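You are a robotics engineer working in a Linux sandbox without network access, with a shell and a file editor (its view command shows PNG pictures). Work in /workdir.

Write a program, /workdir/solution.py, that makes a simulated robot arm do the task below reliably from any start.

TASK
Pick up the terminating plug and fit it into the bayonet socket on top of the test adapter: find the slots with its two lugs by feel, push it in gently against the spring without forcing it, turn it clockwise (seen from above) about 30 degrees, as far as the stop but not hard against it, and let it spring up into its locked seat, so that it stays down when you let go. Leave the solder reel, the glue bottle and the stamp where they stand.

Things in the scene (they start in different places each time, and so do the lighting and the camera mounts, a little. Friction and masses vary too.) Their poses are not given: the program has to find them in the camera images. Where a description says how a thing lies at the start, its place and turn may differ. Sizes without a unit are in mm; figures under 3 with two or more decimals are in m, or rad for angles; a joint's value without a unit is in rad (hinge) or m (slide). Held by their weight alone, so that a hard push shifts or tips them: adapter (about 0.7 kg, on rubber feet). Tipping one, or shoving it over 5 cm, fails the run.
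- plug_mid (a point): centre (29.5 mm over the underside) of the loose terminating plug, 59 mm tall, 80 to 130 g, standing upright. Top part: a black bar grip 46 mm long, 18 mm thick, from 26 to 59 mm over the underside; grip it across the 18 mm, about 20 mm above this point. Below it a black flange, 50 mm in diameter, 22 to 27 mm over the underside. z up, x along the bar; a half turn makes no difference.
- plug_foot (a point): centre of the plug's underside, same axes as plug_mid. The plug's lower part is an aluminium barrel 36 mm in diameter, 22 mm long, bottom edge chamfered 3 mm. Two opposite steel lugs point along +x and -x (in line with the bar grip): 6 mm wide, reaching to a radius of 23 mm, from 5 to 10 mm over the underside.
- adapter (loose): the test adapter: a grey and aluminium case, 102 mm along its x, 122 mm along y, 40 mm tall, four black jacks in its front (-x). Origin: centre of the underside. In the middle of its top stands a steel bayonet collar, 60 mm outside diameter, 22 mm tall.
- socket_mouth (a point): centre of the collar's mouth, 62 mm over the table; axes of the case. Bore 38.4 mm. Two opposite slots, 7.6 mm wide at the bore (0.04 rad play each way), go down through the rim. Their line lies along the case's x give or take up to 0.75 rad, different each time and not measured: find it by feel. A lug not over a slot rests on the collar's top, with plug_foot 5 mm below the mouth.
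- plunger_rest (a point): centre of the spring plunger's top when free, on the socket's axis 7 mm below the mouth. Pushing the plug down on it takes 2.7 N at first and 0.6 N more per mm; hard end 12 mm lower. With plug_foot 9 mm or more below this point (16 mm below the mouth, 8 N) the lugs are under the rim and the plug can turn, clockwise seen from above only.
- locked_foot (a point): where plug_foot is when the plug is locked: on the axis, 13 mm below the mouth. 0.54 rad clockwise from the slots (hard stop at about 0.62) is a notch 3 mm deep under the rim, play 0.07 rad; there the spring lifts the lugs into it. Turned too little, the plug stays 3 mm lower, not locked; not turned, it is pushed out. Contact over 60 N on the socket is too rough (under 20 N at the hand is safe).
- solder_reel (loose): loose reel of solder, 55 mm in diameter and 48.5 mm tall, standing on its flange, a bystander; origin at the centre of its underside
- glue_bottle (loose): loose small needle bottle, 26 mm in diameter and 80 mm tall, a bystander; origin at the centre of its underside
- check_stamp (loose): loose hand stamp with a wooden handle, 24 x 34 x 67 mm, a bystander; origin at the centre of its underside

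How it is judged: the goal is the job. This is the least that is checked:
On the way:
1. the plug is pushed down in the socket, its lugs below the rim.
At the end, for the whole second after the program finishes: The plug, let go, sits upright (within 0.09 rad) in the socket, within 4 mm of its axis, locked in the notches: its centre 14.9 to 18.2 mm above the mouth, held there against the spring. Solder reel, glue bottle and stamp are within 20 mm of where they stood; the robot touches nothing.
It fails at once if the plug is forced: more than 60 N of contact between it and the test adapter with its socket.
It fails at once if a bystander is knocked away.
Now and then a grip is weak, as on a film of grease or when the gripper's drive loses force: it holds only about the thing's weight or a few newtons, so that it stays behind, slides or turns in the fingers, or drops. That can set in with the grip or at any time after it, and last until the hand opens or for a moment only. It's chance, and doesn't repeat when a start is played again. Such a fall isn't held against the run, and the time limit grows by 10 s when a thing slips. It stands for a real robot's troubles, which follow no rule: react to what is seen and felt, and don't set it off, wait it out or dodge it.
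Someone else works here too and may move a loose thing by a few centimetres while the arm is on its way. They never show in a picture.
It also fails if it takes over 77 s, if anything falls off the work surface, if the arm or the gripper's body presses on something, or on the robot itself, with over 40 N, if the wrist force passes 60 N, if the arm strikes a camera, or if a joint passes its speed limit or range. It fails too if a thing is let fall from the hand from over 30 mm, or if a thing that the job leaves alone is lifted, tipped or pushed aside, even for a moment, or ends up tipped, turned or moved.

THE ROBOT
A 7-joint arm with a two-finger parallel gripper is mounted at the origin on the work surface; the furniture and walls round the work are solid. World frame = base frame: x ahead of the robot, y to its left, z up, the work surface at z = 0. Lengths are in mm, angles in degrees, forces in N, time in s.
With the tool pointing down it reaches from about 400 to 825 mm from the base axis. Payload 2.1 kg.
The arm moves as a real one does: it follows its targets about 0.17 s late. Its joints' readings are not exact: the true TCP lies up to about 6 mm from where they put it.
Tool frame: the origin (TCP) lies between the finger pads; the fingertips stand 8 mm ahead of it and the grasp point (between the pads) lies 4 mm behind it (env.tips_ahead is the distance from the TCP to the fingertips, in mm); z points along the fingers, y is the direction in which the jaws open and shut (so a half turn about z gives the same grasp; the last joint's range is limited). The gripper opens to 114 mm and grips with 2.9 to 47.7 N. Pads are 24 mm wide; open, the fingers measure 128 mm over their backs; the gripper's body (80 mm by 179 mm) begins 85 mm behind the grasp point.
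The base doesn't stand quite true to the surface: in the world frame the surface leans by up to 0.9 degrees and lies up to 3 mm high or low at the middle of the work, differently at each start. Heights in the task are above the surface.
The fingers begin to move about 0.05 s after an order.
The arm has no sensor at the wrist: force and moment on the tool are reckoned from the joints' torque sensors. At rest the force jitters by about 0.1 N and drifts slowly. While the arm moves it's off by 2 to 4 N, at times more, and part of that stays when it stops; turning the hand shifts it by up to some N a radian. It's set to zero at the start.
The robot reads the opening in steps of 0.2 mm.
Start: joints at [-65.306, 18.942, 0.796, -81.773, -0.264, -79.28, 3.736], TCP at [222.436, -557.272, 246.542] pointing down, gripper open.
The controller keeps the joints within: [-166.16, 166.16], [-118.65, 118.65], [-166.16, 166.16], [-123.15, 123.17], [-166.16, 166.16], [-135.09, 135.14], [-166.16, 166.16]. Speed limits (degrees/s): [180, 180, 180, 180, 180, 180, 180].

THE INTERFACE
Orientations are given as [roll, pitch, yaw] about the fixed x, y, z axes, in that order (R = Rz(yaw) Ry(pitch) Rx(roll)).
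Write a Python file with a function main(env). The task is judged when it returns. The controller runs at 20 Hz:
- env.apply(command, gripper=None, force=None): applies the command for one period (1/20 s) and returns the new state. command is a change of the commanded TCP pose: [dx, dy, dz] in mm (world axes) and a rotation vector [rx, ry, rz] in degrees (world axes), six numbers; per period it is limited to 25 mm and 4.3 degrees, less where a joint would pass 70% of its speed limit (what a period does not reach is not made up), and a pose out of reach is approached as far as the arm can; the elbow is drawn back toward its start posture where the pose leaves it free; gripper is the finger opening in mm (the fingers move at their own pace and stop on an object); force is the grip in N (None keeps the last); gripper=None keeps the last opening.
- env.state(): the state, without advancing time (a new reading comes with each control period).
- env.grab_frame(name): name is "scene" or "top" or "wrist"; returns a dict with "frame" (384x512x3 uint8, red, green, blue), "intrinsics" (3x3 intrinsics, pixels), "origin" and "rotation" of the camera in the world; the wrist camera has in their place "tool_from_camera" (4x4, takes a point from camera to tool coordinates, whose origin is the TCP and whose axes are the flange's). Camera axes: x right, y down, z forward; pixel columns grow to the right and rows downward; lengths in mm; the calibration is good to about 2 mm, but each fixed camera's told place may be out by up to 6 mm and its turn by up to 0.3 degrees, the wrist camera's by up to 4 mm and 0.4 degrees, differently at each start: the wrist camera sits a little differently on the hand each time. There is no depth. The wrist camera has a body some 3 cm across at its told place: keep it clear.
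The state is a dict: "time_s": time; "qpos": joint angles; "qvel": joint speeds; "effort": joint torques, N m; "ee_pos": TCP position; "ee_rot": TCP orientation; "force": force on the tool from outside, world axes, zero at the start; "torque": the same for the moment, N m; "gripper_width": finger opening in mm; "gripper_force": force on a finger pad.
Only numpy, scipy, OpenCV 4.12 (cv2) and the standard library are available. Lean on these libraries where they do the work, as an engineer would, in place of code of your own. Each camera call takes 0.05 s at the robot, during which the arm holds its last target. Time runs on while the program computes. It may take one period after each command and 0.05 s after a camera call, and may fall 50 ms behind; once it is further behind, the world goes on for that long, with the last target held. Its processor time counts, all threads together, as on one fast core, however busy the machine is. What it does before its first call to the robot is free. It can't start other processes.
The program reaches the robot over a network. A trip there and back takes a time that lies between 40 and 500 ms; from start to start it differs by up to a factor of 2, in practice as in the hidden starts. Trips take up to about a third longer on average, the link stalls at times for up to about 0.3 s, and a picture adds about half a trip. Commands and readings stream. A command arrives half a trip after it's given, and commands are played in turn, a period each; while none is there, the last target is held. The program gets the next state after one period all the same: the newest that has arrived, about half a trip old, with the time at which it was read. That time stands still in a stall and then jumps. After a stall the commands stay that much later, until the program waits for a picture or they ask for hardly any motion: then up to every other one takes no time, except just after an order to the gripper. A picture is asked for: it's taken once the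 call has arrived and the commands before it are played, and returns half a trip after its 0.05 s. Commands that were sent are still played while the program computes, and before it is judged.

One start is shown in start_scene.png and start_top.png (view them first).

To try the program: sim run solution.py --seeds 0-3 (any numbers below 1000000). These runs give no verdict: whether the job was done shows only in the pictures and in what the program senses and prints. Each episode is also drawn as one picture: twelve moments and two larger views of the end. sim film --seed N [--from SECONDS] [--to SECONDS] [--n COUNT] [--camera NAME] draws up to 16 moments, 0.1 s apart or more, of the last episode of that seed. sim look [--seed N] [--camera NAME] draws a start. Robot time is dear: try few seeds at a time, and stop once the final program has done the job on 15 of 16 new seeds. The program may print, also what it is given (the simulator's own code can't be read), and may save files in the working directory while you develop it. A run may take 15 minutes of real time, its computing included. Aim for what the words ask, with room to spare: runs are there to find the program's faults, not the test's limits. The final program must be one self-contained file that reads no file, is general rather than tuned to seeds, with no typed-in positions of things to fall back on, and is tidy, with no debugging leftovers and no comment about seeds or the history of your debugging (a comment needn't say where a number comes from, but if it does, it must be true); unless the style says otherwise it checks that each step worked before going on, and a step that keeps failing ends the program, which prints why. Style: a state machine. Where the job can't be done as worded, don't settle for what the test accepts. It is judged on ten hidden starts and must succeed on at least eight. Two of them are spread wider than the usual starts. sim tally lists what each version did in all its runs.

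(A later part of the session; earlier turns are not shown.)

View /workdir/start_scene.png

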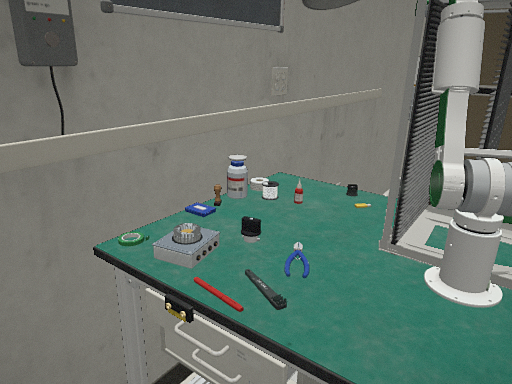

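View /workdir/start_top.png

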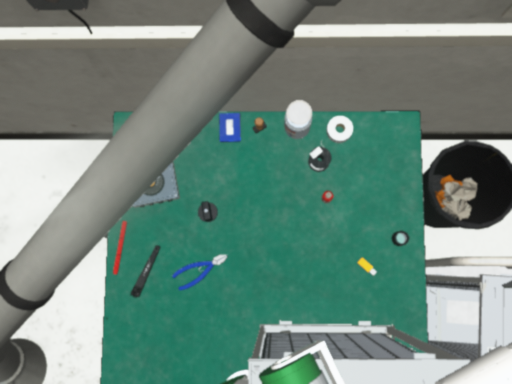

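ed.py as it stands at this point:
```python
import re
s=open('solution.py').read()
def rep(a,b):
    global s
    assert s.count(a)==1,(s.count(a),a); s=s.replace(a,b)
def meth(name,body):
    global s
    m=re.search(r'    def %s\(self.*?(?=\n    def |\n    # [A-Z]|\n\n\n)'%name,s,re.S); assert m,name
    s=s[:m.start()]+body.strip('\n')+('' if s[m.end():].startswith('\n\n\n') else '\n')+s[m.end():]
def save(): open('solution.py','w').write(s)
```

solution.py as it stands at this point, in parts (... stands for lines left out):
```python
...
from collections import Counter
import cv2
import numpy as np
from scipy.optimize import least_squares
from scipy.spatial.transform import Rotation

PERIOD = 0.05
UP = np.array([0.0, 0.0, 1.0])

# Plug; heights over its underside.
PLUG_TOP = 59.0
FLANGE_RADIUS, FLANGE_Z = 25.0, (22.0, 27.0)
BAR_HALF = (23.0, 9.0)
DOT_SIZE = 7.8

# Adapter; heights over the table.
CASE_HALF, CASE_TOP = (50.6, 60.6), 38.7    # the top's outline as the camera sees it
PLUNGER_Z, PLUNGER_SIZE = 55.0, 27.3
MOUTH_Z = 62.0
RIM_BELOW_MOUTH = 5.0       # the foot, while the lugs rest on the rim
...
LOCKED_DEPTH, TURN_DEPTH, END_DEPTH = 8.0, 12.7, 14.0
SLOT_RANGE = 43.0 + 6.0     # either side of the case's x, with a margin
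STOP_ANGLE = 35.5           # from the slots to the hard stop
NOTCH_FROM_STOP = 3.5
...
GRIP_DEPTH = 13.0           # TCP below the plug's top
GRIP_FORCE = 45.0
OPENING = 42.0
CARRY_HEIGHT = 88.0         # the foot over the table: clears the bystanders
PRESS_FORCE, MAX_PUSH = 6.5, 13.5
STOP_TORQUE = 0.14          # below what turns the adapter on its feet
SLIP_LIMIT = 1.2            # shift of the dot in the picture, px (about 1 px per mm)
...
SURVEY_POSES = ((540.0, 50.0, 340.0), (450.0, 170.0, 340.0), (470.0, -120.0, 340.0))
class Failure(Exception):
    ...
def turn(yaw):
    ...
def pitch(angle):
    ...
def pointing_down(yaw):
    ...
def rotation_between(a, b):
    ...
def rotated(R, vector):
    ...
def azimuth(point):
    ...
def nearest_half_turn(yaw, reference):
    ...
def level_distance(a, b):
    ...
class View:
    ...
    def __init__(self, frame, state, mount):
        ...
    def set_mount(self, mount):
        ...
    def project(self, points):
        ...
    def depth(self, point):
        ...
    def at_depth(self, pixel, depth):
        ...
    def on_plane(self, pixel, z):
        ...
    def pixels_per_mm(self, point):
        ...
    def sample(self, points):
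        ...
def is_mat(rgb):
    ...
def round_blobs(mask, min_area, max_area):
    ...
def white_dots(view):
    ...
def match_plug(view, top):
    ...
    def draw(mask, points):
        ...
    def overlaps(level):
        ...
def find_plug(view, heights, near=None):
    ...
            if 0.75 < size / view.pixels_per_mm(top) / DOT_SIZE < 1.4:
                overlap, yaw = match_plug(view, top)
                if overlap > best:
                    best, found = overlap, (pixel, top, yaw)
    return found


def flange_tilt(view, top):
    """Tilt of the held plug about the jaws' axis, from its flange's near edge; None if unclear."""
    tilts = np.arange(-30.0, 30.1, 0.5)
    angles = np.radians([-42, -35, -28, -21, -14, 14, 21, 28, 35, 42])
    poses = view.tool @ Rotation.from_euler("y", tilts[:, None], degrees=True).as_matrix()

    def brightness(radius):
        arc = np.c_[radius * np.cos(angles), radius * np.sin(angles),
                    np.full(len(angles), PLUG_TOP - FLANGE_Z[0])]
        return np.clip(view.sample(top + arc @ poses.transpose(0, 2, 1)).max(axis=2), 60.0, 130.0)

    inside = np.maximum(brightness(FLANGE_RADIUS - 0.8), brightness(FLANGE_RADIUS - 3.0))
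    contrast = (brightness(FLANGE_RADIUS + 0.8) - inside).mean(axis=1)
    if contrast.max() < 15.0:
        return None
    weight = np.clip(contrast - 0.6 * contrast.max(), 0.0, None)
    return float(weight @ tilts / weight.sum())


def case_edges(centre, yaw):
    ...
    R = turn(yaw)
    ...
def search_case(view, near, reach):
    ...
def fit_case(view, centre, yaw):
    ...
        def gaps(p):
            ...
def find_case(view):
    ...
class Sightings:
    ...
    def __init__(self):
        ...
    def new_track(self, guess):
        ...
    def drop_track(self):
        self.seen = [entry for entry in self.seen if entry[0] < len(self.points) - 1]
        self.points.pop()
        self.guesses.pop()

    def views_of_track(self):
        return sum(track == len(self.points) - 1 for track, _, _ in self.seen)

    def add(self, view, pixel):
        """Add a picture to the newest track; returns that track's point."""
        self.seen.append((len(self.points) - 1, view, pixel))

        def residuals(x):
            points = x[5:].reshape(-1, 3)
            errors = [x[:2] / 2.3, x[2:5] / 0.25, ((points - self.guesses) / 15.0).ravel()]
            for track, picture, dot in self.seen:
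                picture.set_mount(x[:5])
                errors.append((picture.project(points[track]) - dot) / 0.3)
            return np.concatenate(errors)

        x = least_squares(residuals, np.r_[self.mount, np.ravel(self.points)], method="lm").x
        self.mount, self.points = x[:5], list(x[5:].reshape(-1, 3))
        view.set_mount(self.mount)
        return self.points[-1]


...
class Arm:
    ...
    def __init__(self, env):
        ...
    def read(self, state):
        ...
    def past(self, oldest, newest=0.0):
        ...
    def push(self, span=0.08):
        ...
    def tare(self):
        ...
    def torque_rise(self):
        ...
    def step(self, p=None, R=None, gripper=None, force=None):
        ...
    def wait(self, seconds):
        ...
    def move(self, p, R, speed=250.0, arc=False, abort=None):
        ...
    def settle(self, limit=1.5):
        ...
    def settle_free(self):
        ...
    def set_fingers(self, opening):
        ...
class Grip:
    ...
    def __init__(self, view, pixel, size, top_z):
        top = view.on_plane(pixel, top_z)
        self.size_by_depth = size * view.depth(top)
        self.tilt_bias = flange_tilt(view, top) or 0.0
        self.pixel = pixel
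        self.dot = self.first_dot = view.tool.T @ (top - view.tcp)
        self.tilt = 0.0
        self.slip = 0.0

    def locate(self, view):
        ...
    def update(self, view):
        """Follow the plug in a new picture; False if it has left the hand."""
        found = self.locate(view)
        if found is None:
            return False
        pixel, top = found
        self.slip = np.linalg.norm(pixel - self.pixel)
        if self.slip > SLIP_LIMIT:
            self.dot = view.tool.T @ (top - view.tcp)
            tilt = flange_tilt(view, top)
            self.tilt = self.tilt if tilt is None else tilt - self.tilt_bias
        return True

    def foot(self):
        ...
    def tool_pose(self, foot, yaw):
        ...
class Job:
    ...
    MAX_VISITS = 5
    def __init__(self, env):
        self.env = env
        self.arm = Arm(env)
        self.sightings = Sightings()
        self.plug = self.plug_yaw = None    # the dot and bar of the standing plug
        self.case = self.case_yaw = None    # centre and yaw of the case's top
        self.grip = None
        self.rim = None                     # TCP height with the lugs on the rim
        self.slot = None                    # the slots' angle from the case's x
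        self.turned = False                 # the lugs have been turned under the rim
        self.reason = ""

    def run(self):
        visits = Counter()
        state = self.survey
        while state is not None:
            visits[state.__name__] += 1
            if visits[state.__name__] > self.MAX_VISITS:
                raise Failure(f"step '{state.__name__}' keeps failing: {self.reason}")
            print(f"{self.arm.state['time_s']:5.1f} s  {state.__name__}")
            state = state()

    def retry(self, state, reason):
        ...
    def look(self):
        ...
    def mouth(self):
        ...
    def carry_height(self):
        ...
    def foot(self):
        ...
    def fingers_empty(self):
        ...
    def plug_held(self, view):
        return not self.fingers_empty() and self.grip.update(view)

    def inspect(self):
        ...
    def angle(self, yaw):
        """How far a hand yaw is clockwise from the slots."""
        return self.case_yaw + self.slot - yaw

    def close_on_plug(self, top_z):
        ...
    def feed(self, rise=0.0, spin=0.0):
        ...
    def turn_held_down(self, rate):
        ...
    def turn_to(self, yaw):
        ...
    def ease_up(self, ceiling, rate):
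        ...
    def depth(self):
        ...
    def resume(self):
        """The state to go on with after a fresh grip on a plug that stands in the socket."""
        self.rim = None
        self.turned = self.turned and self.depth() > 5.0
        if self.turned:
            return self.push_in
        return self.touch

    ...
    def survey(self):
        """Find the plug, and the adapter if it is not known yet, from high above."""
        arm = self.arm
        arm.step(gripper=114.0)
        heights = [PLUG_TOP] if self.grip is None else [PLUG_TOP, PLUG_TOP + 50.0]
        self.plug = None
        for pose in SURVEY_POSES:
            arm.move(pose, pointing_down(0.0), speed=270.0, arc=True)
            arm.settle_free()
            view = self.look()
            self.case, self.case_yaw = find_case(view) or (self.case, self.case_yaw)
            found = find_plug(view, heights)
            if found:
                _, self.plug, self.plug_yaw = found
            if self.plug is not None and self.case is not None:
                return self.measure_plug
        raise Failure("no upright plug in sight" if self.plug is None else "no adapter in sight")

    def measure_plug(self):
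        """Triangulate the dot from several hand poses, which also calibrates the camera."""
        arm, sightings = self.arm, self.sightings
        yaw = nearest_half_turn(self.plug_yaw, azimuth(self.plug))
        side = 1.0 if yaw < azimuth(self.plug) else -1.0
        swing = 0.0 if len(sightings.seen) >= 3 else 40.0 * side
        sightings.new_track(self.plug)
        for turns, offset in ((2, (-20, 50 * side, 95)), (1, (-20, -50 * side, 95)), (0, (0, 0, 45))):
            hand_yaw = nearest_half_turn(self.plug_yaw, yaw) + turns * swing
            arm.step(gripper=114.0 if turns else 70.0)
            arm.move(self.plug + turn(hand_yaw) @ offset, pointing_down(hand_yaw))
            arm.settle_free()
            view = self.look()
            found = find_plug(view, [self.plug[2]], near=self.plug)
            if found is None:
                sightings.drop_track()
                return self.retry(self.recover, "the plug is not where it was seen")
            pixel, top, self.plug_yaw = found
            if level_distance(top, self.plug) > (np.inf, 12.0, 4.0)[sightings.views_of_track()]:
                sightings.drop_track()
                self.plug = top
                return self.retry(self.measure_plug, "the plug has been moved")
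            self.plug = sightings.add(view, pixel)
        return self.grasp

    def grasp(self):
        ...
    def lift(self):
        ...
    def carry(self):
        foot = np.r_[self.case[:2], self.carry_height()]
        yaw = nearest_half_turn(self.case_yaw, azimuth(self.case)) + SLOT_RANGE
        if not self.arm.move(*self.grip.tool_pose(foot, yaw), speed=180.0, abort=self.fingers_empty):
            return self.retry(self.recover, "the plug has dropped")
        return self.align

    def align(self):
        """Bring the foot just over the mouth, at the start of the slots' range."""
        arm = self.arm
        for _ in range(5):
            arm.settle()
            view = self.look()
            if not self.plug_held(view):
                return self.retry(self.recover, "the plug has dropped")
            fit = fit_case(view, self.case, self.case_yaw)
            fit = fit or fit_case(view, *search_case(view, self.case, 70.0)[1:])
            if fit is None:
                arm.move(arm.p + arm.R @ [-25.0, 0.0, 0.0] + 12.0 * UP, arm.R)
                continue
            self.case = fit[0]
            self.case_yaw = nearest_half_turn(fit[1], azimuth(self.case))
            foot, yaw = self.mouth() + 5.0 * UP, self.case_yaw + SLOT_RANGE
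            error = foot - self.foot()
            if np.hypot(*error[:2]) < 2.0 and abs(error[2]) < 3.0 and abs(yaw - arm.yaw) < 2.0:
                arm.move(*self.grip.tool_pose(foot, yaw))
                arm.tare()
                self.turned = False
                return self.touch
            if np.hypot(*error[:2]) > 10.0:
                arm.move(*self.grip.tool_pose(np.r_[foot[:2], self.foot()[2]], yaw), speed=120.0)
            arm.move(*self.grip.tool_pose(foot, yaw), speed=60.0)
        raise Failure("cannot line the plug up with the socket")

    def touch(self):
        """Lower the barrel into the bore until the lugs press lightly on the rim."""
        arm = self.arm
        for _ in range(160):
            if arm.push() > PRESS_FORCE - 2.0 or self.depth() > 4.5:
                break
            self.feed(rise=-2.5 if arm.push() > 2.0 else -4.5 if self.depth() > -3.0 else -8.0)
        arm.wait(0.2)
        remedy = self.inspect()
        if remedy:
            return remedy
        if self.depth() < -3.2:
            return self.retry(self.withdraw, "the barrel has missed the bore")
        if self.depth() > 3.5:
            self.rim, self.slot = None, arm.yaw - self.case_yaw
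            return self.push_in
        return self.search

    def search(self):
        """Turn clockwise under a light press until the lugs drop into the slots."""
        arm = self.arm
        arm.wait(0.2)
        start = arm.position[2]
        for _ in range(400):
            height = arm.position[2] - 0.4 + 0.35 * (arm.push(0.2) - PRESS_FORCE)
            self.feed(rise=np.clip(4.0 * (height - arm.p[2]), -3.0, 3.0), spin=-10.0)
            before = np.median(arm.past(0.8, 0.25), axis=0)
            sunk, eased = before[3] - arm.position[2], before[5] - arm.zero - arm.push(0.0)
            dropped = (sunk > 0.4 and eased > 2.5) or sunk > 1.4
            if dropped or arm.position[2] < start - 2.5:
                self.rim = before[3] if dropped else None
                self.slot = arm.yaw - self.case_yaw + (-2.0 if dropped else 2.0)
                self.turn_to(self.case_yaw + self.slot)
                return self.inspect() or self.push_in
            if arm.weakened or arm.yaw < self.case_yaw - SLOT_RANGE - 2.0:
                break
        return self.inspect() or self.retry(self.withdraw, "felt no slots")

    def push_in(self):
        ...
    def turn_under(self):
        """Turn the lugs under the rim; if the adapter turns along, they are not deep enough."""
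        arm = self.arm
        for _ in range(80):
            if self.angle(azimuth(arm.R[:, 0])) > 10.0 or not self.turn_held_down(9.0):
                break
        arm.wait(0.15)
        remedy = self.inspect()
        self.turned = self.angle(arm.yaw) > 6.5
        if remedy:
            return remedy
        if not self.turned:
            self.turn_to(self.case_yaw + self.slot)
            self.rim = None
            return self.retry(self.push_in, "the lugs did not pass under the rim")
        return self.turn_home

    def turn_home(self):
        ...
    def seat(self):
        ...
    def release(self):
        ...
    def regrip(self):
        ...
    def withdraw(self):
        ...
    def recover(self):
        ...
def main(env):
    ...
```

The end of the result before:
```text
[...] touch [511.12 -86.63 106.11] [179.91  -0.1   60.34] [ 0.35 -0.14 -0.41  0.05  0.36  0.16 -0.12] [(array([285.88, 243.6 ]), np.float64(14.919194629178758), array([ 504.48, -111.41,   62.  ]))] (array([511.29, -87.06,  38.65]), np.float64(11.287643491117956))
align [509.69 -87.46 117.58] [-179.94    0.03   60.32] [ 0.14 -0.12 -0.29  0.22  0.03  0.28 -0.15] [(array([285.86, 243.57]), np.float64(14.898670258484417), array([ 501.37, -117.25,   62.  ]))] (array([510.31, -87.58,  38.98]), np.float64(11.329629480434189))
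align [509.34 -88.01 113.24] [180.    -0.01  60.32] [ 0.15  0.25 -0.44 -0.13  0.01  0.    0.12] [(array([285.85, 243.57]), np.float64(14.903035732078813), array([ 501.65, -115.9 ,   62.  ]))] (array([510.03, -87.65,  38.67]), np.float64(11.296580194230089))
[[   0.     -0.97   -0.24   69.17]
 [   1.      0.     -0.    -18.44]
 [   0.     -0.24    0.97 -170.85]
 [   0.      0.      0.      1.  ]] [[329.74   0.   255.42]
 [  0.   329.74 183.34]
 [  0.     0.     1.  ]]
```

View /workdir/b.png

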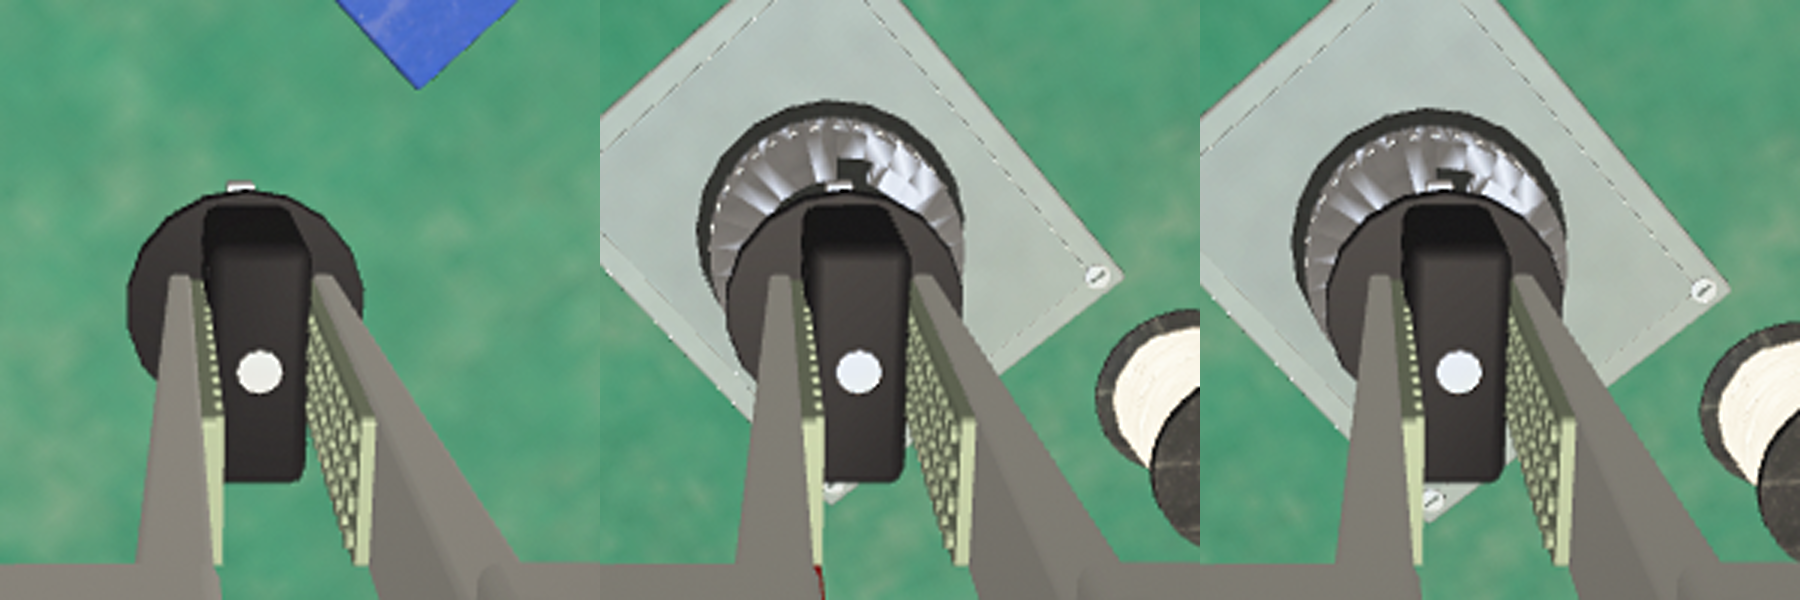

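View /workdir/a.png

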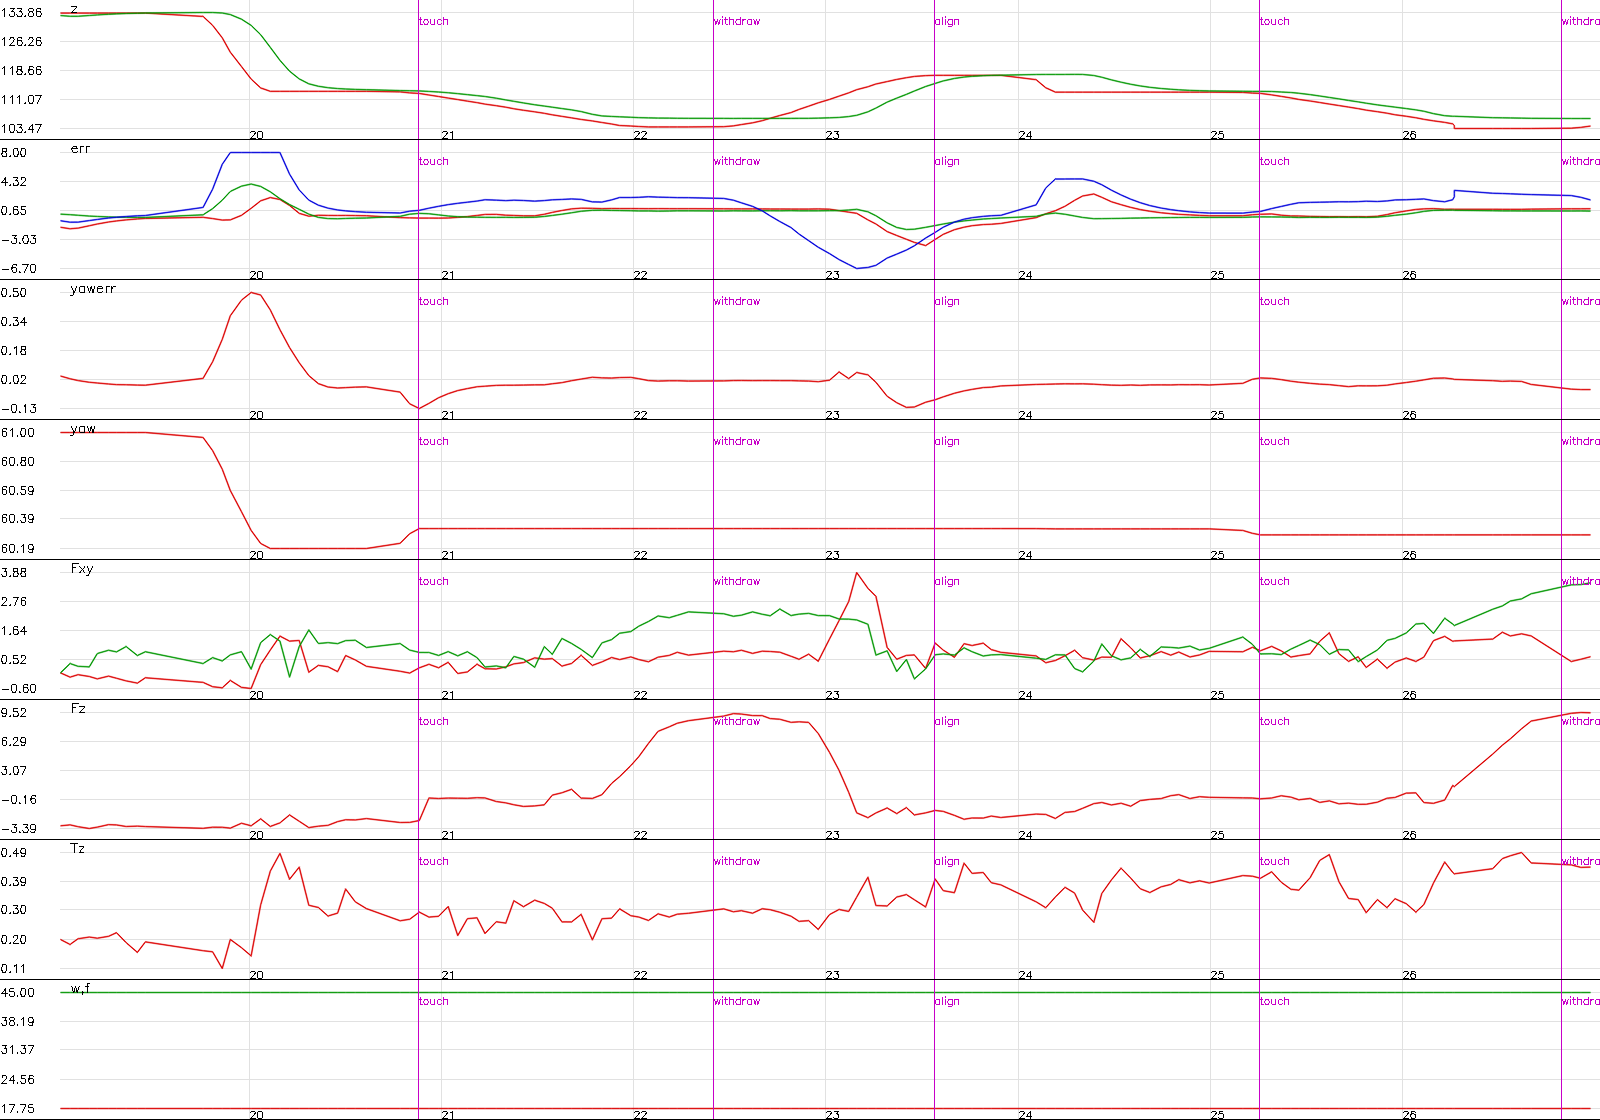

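```bash
cd /workdir; cat > e5.py <<'E'
import ed
from ed import rep,meth,save
rep('''def flange_tilt(view, top):''','''def height_by_flange(view, pixel, top, yaw):
    """Height of the plug's top from the apparent size of its flange on the mat, or None."""
    towards = azimuth(view.origin - top)
    angles = np.arange(towards - 105.0, towards + 105.0, 5.0)
    angles = np.radians(angles[np.abs(nearest_half_turn(angles, yaw) - yaw) > 14.0])   # not the lugs
    outward = np.c_[np.cos(angles), np.sin(angles), 0.0 * angles]
    steps = np.linspace(-4.0, 4.0, 25)
    for _ in range(2):
        centre = top - (PLUG_TOP - np.mean(FLANGE_Z)) * UP
        rgb = view.sample(centre + (FLANGE_RADIUS + steps)[:, None] * outward[:, None])
        mat, green = is_mat(rgb), rgb[..., 1] - rgb[..., 0]
        good = mat[:, -4:].all(1) & ~mat[:, :4].any(1)
        if good.mean() < 0.6:
            return None
        inner, outer = green[good, :4].mean(1, keepdims=True), green[good, -4:].mean(1, keepdims=True)
        share = np.clip(1.6 * (outer - green[good]) / (outer - inner) - 0.3, 0.0, 1.0)
        sight = view.origin - centre
        wall = 0.5 * np.ptp(FLANGE_Z) * np.abs(outward[good] @ sight - FLANGE_RADIUS) / sight[2]
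        radii = FLANGE_RADIUS + steps[0] + np.trapezoid(share, steps, axis=1) - wall
        basis = np.c_[np.ones(good.sum()), outward[good, :2]]
        radius = least_squares(lambda x: basis @ x - radii, [FLANGE_RADIUS, 0.0, 0.0],
                               loss="cauchy", f_scale=0.2).x[0]
        top = view.on_plane(pixel, top[2] + sight[2] * (1.0 - FLANGE_RADIUS / radius))
    return top[2]


def flange_tilt(view, top):''')
save()
E
python3 e5.py; cat > t6.py <<'E'
import pickle,glob,sys
from solution import *
np.set_printoptions(precision=1,suppress=True,linewidth=200)
for fn in sorted(glob.glob('d/r*')):
    L,P,M=pickle.load(open(fn,'rb'))
    k=[i for i,p in enumerate(P) if p['state']=='touch']
    if not k: continue
    k=k[0]; g=max(i for i in range(k) if P[i]['state']=='grasp'); m=P[g]['mount']
    i0=max(i for i in range(k) if P[i]['state']=='measure_plug')
    v=View(P[k],P[k]['st'],m); c=fit_case(v,*search_case(v,np.r_[v.tcp[:2],40],20)[1:])
    true=c[0][2]+(62-38.7)-5+59-v.tcp[2]+P[g]['st']['ee_pos'][2]
    o=[];d=[];S=Sightings()
    for p in P[i0-2:i0+2]:
        v=View(p,p['st'],m);f=find_plug(v,[true]);z=height_by_flange(v,*f);o.append(np.nan if z is None else z-true)
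        s=[s for q,s in white_dots(v) if np.allclose(q,f[0])][0];d.append(v.at_depth(f[0],329.7*7.84/s)[2]-true)
    print(fn,round(true,1),'flange',np.array(o),'dot',np.array(d),'tri',round(L[[i for i,l in enumerate(L) if l[0]['time_s']<P[g]['st']['time_s']][-1]][1][2]+13-true,1))
E
python3 t6.py
```

```text
d/r000_479.pkl 65.5 flange [-5.7 -5.9 -4.8 -4.9] dot [-0.5 -4.6  2.  -0.4] tri 0.5
d/r001_482.pkl 61.3 flange [-2.7 -6.1 -5.  -4.5] dot [-7.2  2.  -3.  -0.3] tri 0.8
d/r002_606.pkl 58.0 flange [-5.6 -6.1 -4.7 -5.1] dot [ 9.   1.2 -1.8 -0.2] tri 0.4
d/r003_604.pkl 61.2 flange [-4.8 -5.7 -5.  -4.8] dot [ 8.2 -0.7 -0.6 -0.6] tri 0.9
d/r004_605.pkl 59.3 flange [-5.7 -6.5 -5.7 -4.9] dot [ 0.3 -0.5 -0.8 -1.8] tri -0.8
d/r005_603.pkl 59.4 flange [-3.5 -3.5 -4.  -3.7] dot [-0.1  2.7 -0.2 -0.4] tri -0.6
d/r007_800.pkl 61.4 flange [-5.1 -6.3 -5.8 -5.6] dot [ 4.4 -2.1 -0.3 -2.7] tri 0.2
d/r008_790.pkl 65.8 flange [-1.8 -6.8 -5.7 -5.1] dot [ 1.5 -0.2  0.6 -0. ] tri -1.1
d/r009_795.pkl 63.0 flange [-5.  -5.8 -4.9 -4.8] dot [2.7 3.2 1.4 1.4] tri -0.3
d/r010_978.pkl 63.0 flange [-1.8 -6.2 -5.6 -5.1] dot [-3.2  8.5  2.8  1.5] tri 0.2
d/r011_977.pkl 64.0 flange [-5.6 -6.  -5.3 -4.9] dot [ 2.8  1.4 -0.5  1.3] tri -0.6
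d/r012_980.pkl 54.4 flange [-3.8 -6.1 -4.7 -3.7] dot [-1.4  5.2  1.8  1.8] tri 0.9
d/r013_975.pkl 59.4 flange [-5.4 -5.9 -5.1 -4.2] dot [-5.7 -4.7 -0.3  0.1] tri 3.5
d/r014_16.pkl 62.9 flange [-5.1 -5.9 -5.1 -5. ] dot [ 4.   4.  -1.1 -1. ] tri -1.1
d/r015_8.pkl 59.9 flange [-4.1 -4.9 -4.1 -3.6] dot [-3.6  0.5 -0.9 -1.5] tri 0.2
d/r016_19.pkl 65.9 flange [-5.8 -5.7 -5.4 -4.6] dot [ 1.3 -2.3  0.5  0.4] tri -0.5
d/r017_22.pkl 64.9 flange [-2.5 -6.1 -4.8 -4.4] dot [-5.6  3.1 -1.2  1.1] tri 0.8
```

```bash
cd /workdir; cat > e6.py <<'E'
import ed
from ed import rep,meth,save
rep("(1.0 - FLANGE_RADIUS / radius)","(1.0 - FLANGE_OUTLINE / radius)")
rep("BAR_HALF = ","FLANGE_OUTLINE = 24.5       # the flange's radius as the camera sees it\nBAR_HALF = ")
rep("DOT_SIZE = 7.8","DOT_SIZE = 7.84")
rep('''    def add(self, view, pixel):
        """Add a picture to the newest track; returns that track's point."""
        self.seen.append((len(self.points) - 1, view, pixel))
''','''    def add(self, view, pixel, height):
        """Add a picture, and the height measured in it if any; returns the newest track's point."""
        self.seen.append((len(self.points) - 1, view, pixel, height))
''')
rep('''            for track, picture, dot in self.seen:
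                picture.set_mount(x[:5])
                errors.append((picture.project(points[track]) - dot) / 0.3)
''','''            for track, picture, dot, z in self.seen:
                picture.set_mount(x[:5])
                errors.append((picture.project(points[track]) - dot) / 0.6)
                errors.append([0.0 if z is None else (points[track, 2] - z) / 0.8])
''')
rep("sum(track == len(self.points) - 1 for track, _, _ in self.seen)","sum(entry[0] == len(self.points) - 1 for entry in self.seen)")
rep("sightings.add(view, pixel)","sightings.add(view, pixel, height_by_flange(view, *found))")
rep('''        if self.depth() < -3.2:
''','''        if self.depth() < (-7.0 if self.visits["withdraw"] else -3.2):
''')
rep('''        visits = Counter()
        state = self.survey
        while state is not None:
            visits[state.__name__] += 1
            if visits[state''','''        state = self.survey
        while state is not None:
            self.visits[state.__name__] += 1
            if self.visits[state''')
rep('''        self.reason = ""
''','''        self.visits = Counter()
        self.reason = ""
''')
rep('''        self.size_by_depth = size * view.depth(top)
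''','''        self.size_by_depth = size * view.depth(top)
''')
save()
E
python3 e6.py; cat > t7.py <<'E'
import pickle,glob,sys
from solution import *
np.set_printoptions(precision=1,suppress=True,linewidth=200)
for fn in sorted(glob.glob('d/r*')):
    L,P,M=pickle.load(open(fn,'rb'))
    k=[i for i,p in enumerate(P) if p['state']=='touch']
    if not k: continue
    k=k[0]; g=max(i for i in range(k) if P[i]['state']=='grasp'); m=P[g]['mount']
    i0=max(i for i in range(k) if P[i]['state']=='measure_plug')
    v=View(P[k],P[k]['st'],m); c=fit_case(v,*search_case(v,np.r_[v.tcp[:2],40],20)[1:])
    true=c[0][2]+(62-38.7)-5+59-v.tcp[2]+P[g]['st']['ee_pos'][2]
    S=Sightings();z=59
    for p in P[i0-2:i0+1]:
        v=View(p,p['st'],S.mount);f=find_plug(v,[z])
        if not S.points:S.new_track(f[1])
        X=S.add(v,f[0],height_by_flange(v,*f));z=X[2]
    v=View(P[g],P[g]['st'],S.mount);G=Grip(v,*white_dots(v)[0],z)
    cs=[fit_case(View(p,p['st'],S.mount),*c) for p in P[k:] if p['state'] in('touch','push_in','seat')]
    print(fn,round(z-true,1),S.mount,'was',m,G.dot,round(G.tilt_bias,1),np.ptp([c[0] for c in cs if c],axis=0))
E
python3 t7.py
python3 mkdev.py; cp dev.py dev6.py; sim run dev6.py --seeds 10 > o6.txt &
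python3 mkdev.py "('push_in',1.0,'weak')"; cp dev.py dev7.py; sim run dev7.py --seeds 6 > o7.txt &
python3 mkdev.py "('align',1.8,'drop')"; cp dev.py dev8.py; sim run dev8.py --seeds 18 > o8.txt &
python3 mkdev.py "('turn_home',1.0,'weak')"; cp dev.py dev9.py; sim run dev9.py --seeds 19 > o9.txt & wait; cat o6.txt o7.txt o8.txt o9.txt
```

```text
d/r000_479.pkl 0.2 [ 2.  -0.6  0.1  0.1 -0.1] was [ 2.  -0.6  0.1  0.1 -0.2] [  0.5   0.7 -13. ] -1.6 [4.9 1.7 3. ]
d/r001_482.pkl 1.1 [ 1.8  1.9 -0.1  0.1 -0.1] was [ 1.8  1.9 -0.1  0.1 -0.3] [ -0.3  -0.3 -13.4] -2.0 [4.5 1.5 2.6]
d/r002_606.pkl 0.2 [-1.6 -0.8  0.  -0.1 -0.1] was [-1.6 -0.9  0.  -0.2 -0.2] [  0.2   0.4 -12.5] -1.7 [0.6 0.1 0.4]
d/r003_604.pkl 0.8 [ 3.1 -0.5  0.1  0.1 -0.1] was [ 3.2 -0.6  0.1  0.1 -0.3] [  0.1   0.3 -12.9] -1.3 [0.8 0.1 0.3]
d/r004_605.pkl -0.3 [ 0.1 -0.   0.  -0.  -0. ] was [ 0.2 -0.1  0.  -0.  -0.1] [ -0.3   0.2 -13.6] -1.2 [0.3 0.2 0.4]
d/r005_603.pkl 1.9 [-0.1 -0.2  0.   0.  -0.1] was [ 0.1  0.4  0.   0.  -0.3] [  0.7   0.2 -15.3] -1.3 [3.  1.2 0.4]
d/r007_800.pkl -0.1 [ 0.8  0.4 -0.   0.1 -0.2] was [ 0.4  0.   0.   0.2 -0.5] [  0.2  -0.6 -12.6] -1.5 [0.7 0.6 0.6]
d/r008_790.pkl 0.8 [ 0.5 -1.3  0.   0.  -0.1] was [ 0.8 -1.1  0.1  0.1 -0.3] [  0.6  -0.  -15. ] -2.1 [0.3 0.1 1. ]
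d/r009_795.pkl 0.5 [ 0.8  1.  -0.   0.  -0. ] was [ 1.   0.8 -0.   0.  -0.1] [ -0.3   0.3 -13.6] -1.3 [1.5 0.3 0.7]
d/r010_978.pkl 1.6 [-0.4 -2.2  0.1  0.  -0.1] was [-0.3 -2.2  0.2  0.1 -0.2] [  0.3  -0.4 -14.4] -2.0 [0.4 0.4 0.5]
d/r011_977.pkl -0.0 [ 0.1  0.5 -0.  -0.  -0.1] was [ 0.3  0.3 -0.  -0.  -0.2] [  0.7   0.5 -13.4] -0.7 [0.2 0.3 0.4]
d/r012_980.pkl 1.5 [ 2.4 -1.8  0.1  0.2 -0.1] was [ 2.5 -2.   0.1  0.2 -0.3] [  0.2  -0.6 -14. ] -1.7 [0.3 1.4 0.7]
d/r013_975.pkl 0.3 [ 2.   2.2 -0.1  0.2 -0.1] was [ 1.4  2.9 -0.1  0.1 -0.1] [  0.1   0.3 -10.1] -1.9 [4.6 2.4 0.1]
d/r014_16.pkl 0.2 [ 1.1  3.3 -0.1  0.  -0.1] was [ 1.4  3.  -0.1  0.1 -0.2] [  0.5   0.4 -14.4] -1.4 [0.7 0.3 0.6]
d/r015_8.pkl 1.4 [ 1.8 -0.3  0.1  0.1 -0.1] was [ 2.1 -0.6  0.1  0.1 -0.2] [ -0.2   0.8 -14.2] -0.9 [0.7 0.4 0.2]
d/r016_19.pkl 0.2 [ 2.7  0.5  0.   0.1 -0.1] was [ 2.9  0.2  0.   0.1 -0.3] [  0.    0.2 -13.7] -1.0 [0.3 0.5 0.5]
d/r017_22.pkl 1.1 [-1.8  0.3  0.  -0.  -0.2] was [-2.   0.2  0.1  0.1 -0.5] [  0.6  -0.1 -13.5] -1.0 [0.3 0.5 0.6]
seed 10: ran (44.28 s, 0.11 s of it while the program computed)
  peaks (forces smoothed over 0.04 s; joint_speed as a share of its limit): {'wrist_N': 10.43, 'joint_speed': 0.49}
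  printed:
      0.0 s  survey
                # plug [623.2 136.4  59. ] -40.6 case [509.6 -79.5  38.7] 12.0
      4.5 s  measure_plug
                # plug [626.4 132.9  59.9] -42.6 mount [ 2.   2.2 -0.1  0.2 -0.1]
     10.6 s  grasp
                # dot [  0.3   0.4 -13.8] bias -1.9 D 7.78
     14.4 s  lift
             the grip is weak: the plug is set down again
     16.0 s  grasp
                # dot [  0.7   0.3 -12.8] bias -1.9 D 7.78
     19.0 s  lift
     20.4 s  carry
     22.5 s  align
                # case [511.  -85.9  38.5] 11.4 slip 0.3 tilt 0.0
     25.2 s  touch
                # foot-rimexp [ 1.  -0.5  0.6] F 9.6 depth nan yaw-case 49.0 angle 0.0 caseyaw 11.3 slip 0.3
     27.5 s  search
                # foot-rimexp [-0.1 -0.  -0.6] F -0.1 depth 1.0 yaw-case 40.1 angle 0.2 caseyaw 11.4 slip 0.3
     29.1 s  push_in
                # foot-rimexp [  0.   -0.1 -11.7] F 8.3 depth 12.2 yaw-case 40.3 angle 0.0 caseyaw 11.3 slip 0.3
     32.0 s  turn_under
                # foot-rimexp [  0.2  -0.5 -12.4] F 8.5 depth 12.9 yaw-case 30.8 angle 9.5 caseyaw 11.2 slip 0.3
     33.5 s  turn_home
                # foot-rimexp [  0.3  -0.5 -12.8] F 8.4 depth 13.3 yaw-case 4.6 angle 35.7 caseyaw 11.4 slip 0.2
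     38.7 s  seat
                # foot-rimexp [ 0.4 -0.6 -8.7] F 5.2 depth 9.1 yaw-case 5.2 angle 35.2 caseyaw 11.2 slip 0.2
     41.0 s  release
                # dot-locked [ 0.6 -0.9  0.9]
    LOCKED
    final case (array([510.7, -85.8,  38.7]), np.float64(11.269662178557644)) was [511.  -85.9  38.5] 11.2
    saved r018_203
seed 10 drawn, picture: /workdir/pics/film_22_10.png
1 run
seed 6: ran (50.88 s, 0.08 s of it while the program computed)
  peaks (forces smoothed over 0.04 s; joint_speed as a share of its limit): {'wrist_N': 14.39, 'joint_speed': 0.42}
  printed:
      0.0 s  survey
                # plug [576.1  80.6  59. ] 58.2 case [449.  -76.3  38.7] -9.0
      4.6 s  measure_plug
                # plug [578.7  81.3  66.9] 52.1 mount [ 0.3 -1.6  0.   0.1 -0.2]
     10.6 s  grasp
                # dot [  0.5  -0.4 -12.9] bias -2.2 D 7.80
     14.1 s  lift
     15.6 s  carry
     16.8 s  align
                # case [451.3 -77.4  46.3] -6.3 slip 0.1 tilt 0.0
     19.1 s  touch
                # foot-rimexp [ 1.4 -0.   1. ] F 9.4 depth nan yaw-case 49.0 angle 0.0 caseyaw -6.3 slip 0.1
     21.2 s  search
                # foot-rimexp [ 0.6 -0.2 -0.1] F -0.5 depth 1.0 yaw-case -33.1 angle -0.1 caseyaw -6.4 slip 0.3
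     30.3 s  push_in
       INJECT weak 31.3167
             the grip is weak or the plug has slipped
                # foot-rimexp [ 0.5  0.6 -5.1] F 4.2 depth 6.0 yaw-case -33.4 angle 0.2 caseyaw -6.4 slip 0.4
     31.9 s  regrip
                # dot [  0.7  -0.3 -12.4] bias -2.4 D 7.82
     34.9 s  touch
                # foot-rimexp [ 2.8 -0.2 -5.6] F 4.4 depth nan yaw-case -32.9 angle 0.0 caseyaw -6.6 slip 0.0
     36.5 s  push_in
                # foot-rimexp [  1.7  -0.1 -13.4] F 13.9 depth 14.0 yaw-case -32.9 angle 0.0 caseyaw -6.5 slip 0.0
     38.8 s  turn_under
                # foot-rimexp [  0.7  -0.5 -13.1] F 9.2 depth 13.7 yaw-case -42.3 angle 9.5 caseyaw -6.8 slip 0.0
     40.2 s  turn_home
                # foot-rimexp [  1.2  -1.1 -13.3] F 10.2 depth 13.9 yaw-case -67.4 angle 34.5 caseyaw -6.1 slip 0.0
     45.1 s  seat
                # foot-rimexp [ 0.6 -1.  -8.3] F 5.0 depth 9.0 yaw-case -66.2 angle 33.4 caseyaw -6.4 slip 0.0
     47.4 s  release
                # dot-locked [ 0.9 -0.4 -0.1]
    LOCKED
    final case (array([452.1, -77.3,  46.2]), np.float64(-6.503275237438394)) was [451.3 -77.4  46.3] -6.4
    saved r019_211
seed 6 drawn, picture: /workdir/pics/film_23_6.png
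1 run
seed 18: ran (49.32 s, 0.08 s of it while the program computed)
  peaks (forces smoothed over 0.04 s; joint_speed as a share of its limit): {'wrist_N': 9.4, 'joint_speed': 0.42}; upsets: ['plug was moved 35 mm at 5.2 s']
  printed:
      0.0 s  survey
                # plug [577.4  18.5  59. ] 19.6 case [509.5 188.   38.7] 0.0
      4.0 s  measure_plug
                # plug [611.2  36.7  66. ] 23.6 mount [ 1.9 -0.9  0.   0.2 -0.2]
     10.5 s  grasp
                # dot [  0.8  -0.  -13.4] bias -0.4 D 7.84
     13.7 s  lift
     15.1 s  carry
     16.1 s  align
       INJECT drop 17.9417
                # case [511.1 188.3  44.6] 1.9 slip 5.2 tilt 1.1
     19.7 s  touch
             the grip is weak or the plug has slipped
                # foot-rimexp [-0.2 -0.5 -0.8] F 8.0 depth nan yaw-case 49.1 angle 0.0 caseyaw 1.8 slip 5.1
     21.9 s  regrip
                # dot [  0.5  -0.  -13.3] bias -0.6 D 7.75
     25.2 s  touch
                # foot-rimexp [0.5 0.2 0.8] F 9.9 depth nan yaw-case 49.1 angle 0.0 caseyaw 1.8 slip 0.1
     26.4 s  search
                # foot-rimexp [-0.3  0.  -0.9] F 1.6 depth 1.6 yaw-case -31.7 angle 0.1 caseyaw 1.9 slip 0.2
     35.6 s  push_in
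                # foot-rimexp [  0.5   0.4 -11.5] F 10.7 depth 12.2 yaw-case -31.9 angle 0.3 caseyaw 2.1 slip 0.2
     38.6 s  turn_under
                # foot-rimexp [  0.4   0.8 -11.9] F 10.3 depth 12.6 yaw-case -41.1 angle 9.5 caseyaw 1.6 slip 0.2
     40.0 s  turn_home
                # foot-rimexp [  0.7   0.8 -12.8] F 10.5 depth 13.4 yaw-case -64.6 angle 33.0 caseyaw 2.3 slip 0.3
     43.5 s  seat
                # foot-rimexp [ 0.6  0.7 -8.4] F 7.1 depth 9.1 yaw-case -63.9 angle 32.3 caseyaw 1.9 slip 0.3
     45.7 s  release
                # dot-locked [0.3 0.4 0.7]
    LOCKED
    final case (array([511.1, 189.5,  44.3]), np.float64(1.8548894575516954)) was [511.1 188.3  44.6] 1.9
    saved r020_215
seed 18 drawn, picture: /workdir/pics/film_24_18.png
1 run
seed 19: ran (50.5 s, 0.08 s of it while the program computed)
  peaks (forces smoothed over 0.04 s; joint_speed as a share of its limit): {'wrist_N': 12.46, 'joint_speed': 0.42}
  printed:
      0.0 s  survey
                # plug [541.2  33.5  59. ] -53.3 case [537.6 241.4  38.7] 0.0
      4.6 s  measure_plug
                # plug [543.1  31.3  61.2] -53.0 mount [ 1.2  1.8 -0.1  0.  -0.1]
     10.4 s  grasp
                # dot [ -0.6   0.4 -13.3] bias -1.1 D 7.88
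     13.9 s  lift
             the grip is weak: the plug is set down again
     16.2 s  grasp
                # dot [  0.1   0.4 -12.9] bias -1.1 D 7.86
     19.4 s  lift
     20.8 s  carry
     22.8 s  align
                # case [538.  240.5  42.4] 0.4 slip 0.3 tilt 0.0
     25.0 s  touch
                # foot-rimexp [ 0.6 -0.   0.1] F 10.3 depth nan yaw-case 49.1 angle 0.0 caseyaw 0.4 slip 0.3
     27.2 s  search
                # foot-rimexp [-1.2 -1.1 -1.4] F 1.7 depth 1.4 yaw-case 37.5 angle 0.2 caseyaw 0.4 slip 0.3
     29.0 s  push_in
                # foot-rimexp [  0.6   0.2 -12.1] F 9.2 depth 12.1 yaw-case 37.7 angle -0.0 caseyaw 0.4 slip 0.3
     32.0 s  turn_under
                # foot-rimexp [  0.    0.2 -12.5] F 8.6 depth 12.5 yaw-case 28.2 angle 9.5 caseyaw 0.2 slip 0.2
     33.4 s  turn_home
       INJECT weak 34.4083
             the grip is weak or the plug has slipped
                # foot-rimexp [  0.4   0.4 -13. ] F 6.9 depth 13.5 yaw-case 17.1 angle 20.6 caseyaw 0.7 slip 3.0
     34.9 s  regrip
                # dot [ -0.8   0.5 -13.1] bias 0.6 D 7.81
     37.8 s  push_in
                # foot-rimexp [ -0.6  -0.9 -15.2] F 11.5 depth 14.0 yaw-case 17.5 angle 20.1 caseyaw 0.5 slip 0.0
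     40.3 s  turn_home
                # foot-rimexp [ -0.9  -1.  -14. ] F 9.7 depth 12.8 yaw-case 1.9 angle 35.8 caseyaw 0.7 slip 0.1
     44.5 s  seat
                # foot-rimexp [-1.  -1.1 -9.9] F 5.8 depth 8.7 yaw-case 2.7 angle 35.0 caseyaw 0.3 slip 0.0
     46.6 s  release
                # dot-locked [-0.4 -0.9  1.2]
    LOCKED
    final case (array([537.4, 240. ,  42.1]), np.float64(0.4745810421320171)) was [538.  240.5  42.4] 0.3
    saved r021_221
seed 19 drawn, picture: /workdir/pics/film_25_19.png
1 run
```

```bash
cd /workdir; cat > e7.py <<'E'
import ed
from ed import rep,meth,save
rep('''        """Follow the plug in a new picture; False if it has left the hand."""
        found = self.locate(view)
        if found is None:
            return False
''','''        """Follow the plug in a new picture."""
        found = self.locate(view)
        if found is None:
            return
''')
rep('''tilt - self.tilt_bias
        return True
''','''tilt - self.tilt_bias
''')
rep('''        return not self.fingers_empty() and self.grip.update(view)
''','''        self.grip.update(view)
        return not self.fingers_empty()
''')
rep("return self.case_yaw + self.slot - yaw","return nearest_half_turn(self.case_yaw + self.slot - yaw, 0.0)")
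rep('''            self.turn_to(self.case_yaw + self.slot)
            self.rim = None''','''            self.turn_to(arm.yaw + self.angle(arm.yaw))
            self.rim = None''')
rep('''        self.turned = self.turned and self.depth() > 5.0
        if self.turned:
            return self.push_in
        return self.touch
''','''        self.turned = self.slot is not None and self.depth() > 5.0
        return self.push_in if self.turned else self.touch
''')
meth('align','''
    def align(self):
        """Bring the foot just over the mouth, at the start of the slots' range."""
        arm = self.arm
        for attempt in range(6):
            arm.settle()
            view = self.look()
            if not self.plug_held(view):
                return self.retry(self.recover, "the plug has dropped")
            fit = fit_case(view, self.case, self.case_yaw)
            fit = fit or fit_case(view, *search_case(view, self.case, 70.0)[1:])
            if fit is None:
                arm.move(arm.p + arm.R @ [-25.0, 0.0, 0.0] + 12.0 * UP, arm.R)
                continue
            self.case = fit[0]
            self.case_yaw = nearest_half_turn(fit[1], azimuth(self.case))
            foot, yaw = self.mouth() + 5.0 * UP, self.case_yaw + SLOT_RANGE
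            off, slack = level_distance(foot, self.foot()), 2.0 + 0.5 * attempt
            lined_up = max(off, abs(foot[2] - self.foot()[2]), abs(yaw - arm.yaw)) < slack
            if off > 10.0:
                arm.move(*self.grip.tool_pose(np.r_[foot[:2], self.foot()[2]], yaw), speed=120.0)
            arm.move(*self.grip.tool_pose(foot, yaw), speed=60.0)
            if lined_up:
                arm.tare()
                self.turned = False
                return self.touch
        raise Failure("cannot line the plug up with the socket")
''')
save()
E
python3 e7.py; cat > t8.py <<'E'
import pickle,glob,sys
from solution import *
np.set_printoptions(precision=2,suppress=True,linewidth=200)
for fn in sorted(glob.glob('d/r*')):
    L,P,M=pickle.load(open(fn,'rb'))
    v=View(P[0],P[0]['st'],P[0]['mount']);c=find_case(v);sc=search_case(v,c[0],4)[0]
    u=v.project(c[0]+16*UP).round().astype(int);hsv=cv2.cvtColor(v.image,cv2.COLOR_RGB2HSV)[u[1],u[0]]
    im=v.sample(c[0]+np.array([[[42,0,0],[-42,0,0],[0,50,0],[0,-50,0]]]))[0]
    pf=find_plug(v,[59]);others=[round(match_plug(v,v.on_plane(d[0],59))[0],2) for d in white_dots(v)]
    rr=[];mm=[];nf=0
    for p in P:
        v=View(p,p['st'],p['mount']);D=[d for d in white_dots(v) if 8<d[1]<18]
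        if p['state']!='survey' and not D: rr.append(9)
        for d in D[:1]:
            yy,xx=np.mgrid[:384,:512];b=np.hypot(xx-d[0][0],yy-d[0][1])-d[1]/2;g=v.image.min(2)
            rr.append(np.percentile(g[(b>1.2)&(b<2.6)],85)/np.median(g[b<-1]))
        if p['state']=='align':
            f=v.image.astype(float);m=is_mat(f);mm.append(np.percentile(((f[...,1]-f[...,0])/(f[...,1]+f[...,0]+1))[m],10))
            s=search_case(v,c[0]+[30,-25,0],70);nf+=fit_case(v,*s[1:]) is None
    print(fn[2:6],'case',round(sc,2),hsv,((im[:,1]-im[:,0])/(im[:,1]+im[:,0])).max().round(2),im[:,0].min(),'plug',np.array(others),'ring',round(max(rr),2),'mat',np.round(min(mm or [9]),2),'nofit',nf)
D=pickle.load(open('d/p0.pkl','rb'))
def ray(n,uv):
    f=D[n];return f['origin'],Rotation.from_euler('xyz',f['rotation'],degrees=True).as_matrix()@np.linalg.solve(f['intrinsics'],[*uv,1])
o,d=ray('scene',(200,105));o2,d2=ray('top',(250,47))
t=np.linalg.solve(np.c_[d[[0,2]],-d2[[0,2]]],(o2-o)[[0,2]]);print('trunking',o+t[0]*d)
E
python3 t8.py
```

```text
r000 case 0.94 [ 24 136 250] 0.01 187.0 plug [0.91 0.48 0.48] ring 0.57 mat 0.24 nofit 0
r001 case 0.77 [ 20 151 229] 0.03 150.0 plug [0.83] ring 0.31 mat 0.26 nofit 4
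r002 case 0.91 [ 22 138 232] 0.03 133.0 plug [0.52 0.93] ring 0.41 mat 0.28 nofit 0
r003 case 0.88 [ 22 145 239] 0.04 160.0 plug [0.93] ring 0.29 mat 0.25 nofit 0
r004 case 0.66 [ 20 143 220] 0.04 129.0 plug [0.94] ring 0.34 mat 0.25 nofit 0
r005 case 0.73 [ 21 146 244] 0.01 184.0 plug [0.53 0.97] ring 0.69 mat 0.24 nofit 0
r006 case 0.74 [ 20 133 214] 0.03 140.0 plug [0.9] ring 0.4 mat 9 nofit 0
r007 case 0.66 [ 21 143 217] 0.04 128.0 plug [0.47 0.87 0.33] ring 0.67 mat 0.27 nofit 0
r008 case 0.5 [ 20 145 220] 0.02 148.0 plug [0.97] ring 0.36 mat 0.25 nofit 0
r009 case 0.6 [ 22 141 233] 0.03 147.0 plug [0.96] ring 0.37 mat 0.26 nofit 0
r010 case 0.74 [ 21 141 228] 0.03 155.0 plug [0.94 0.57] ring 0.64 mat 0.26 nofit 0
r011 case 0.91 [ 20 143 236] 0.01 159.0 plug [0.95 0.51] ring 0.57 mat 0.27 nofit 0
r012 case 0.91 [ 21 151 232] 0.04 155.0 plug [0.91] ring 0.19 mat 0.24 nofit 0
r013 case 0.8 [ 24 134 248] 0.04 152.0 plug [0.95] ring 0.27 mat 0.25 nofit 0
r014 case 0.83 [ 20 141 228] 0.05 113.0 plug [0.95 0.5  0.42] ring 0.7 mat 0.25 nofit 0
r015 case 0.76 [ 22 143 243] 0.04 159.0 plug [0.82] ring 0.39 mat 0.24 nofit 0
r016 case 0.84 [ 21 136 230] 0.02 150.0 plug [0.81 0.5 ] ring 0.67 mat 0.26 nofit 0
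r017 case 0.6 [ 22 142 235] 0.06 147.0 plug [0.97] ring 0.3 mat 0.27 nofit 0
r018 case 0.8 [ 24 134 248] 0.04 152.0 plug [0.95] ring 0.28 mat 0.25 nofit 0
r019 case 0.5 [ 20 145 220] 0.02 148.0 plug [0.97] ring 0.36 mat 0.25 nofit 0
r020 case 0.86 [ 24 141 248] 0.03 171.0 plug [0.47 0.48 0.96] ring 0.67 mat 0.24 nofit 0
r021 case 0.8 [ 22 141 233] 0.05 141.0 plug [0.95] ring 0.35 mat 0.27 nofit 0
trunking [ 814.53 -204.67  249.67]
```

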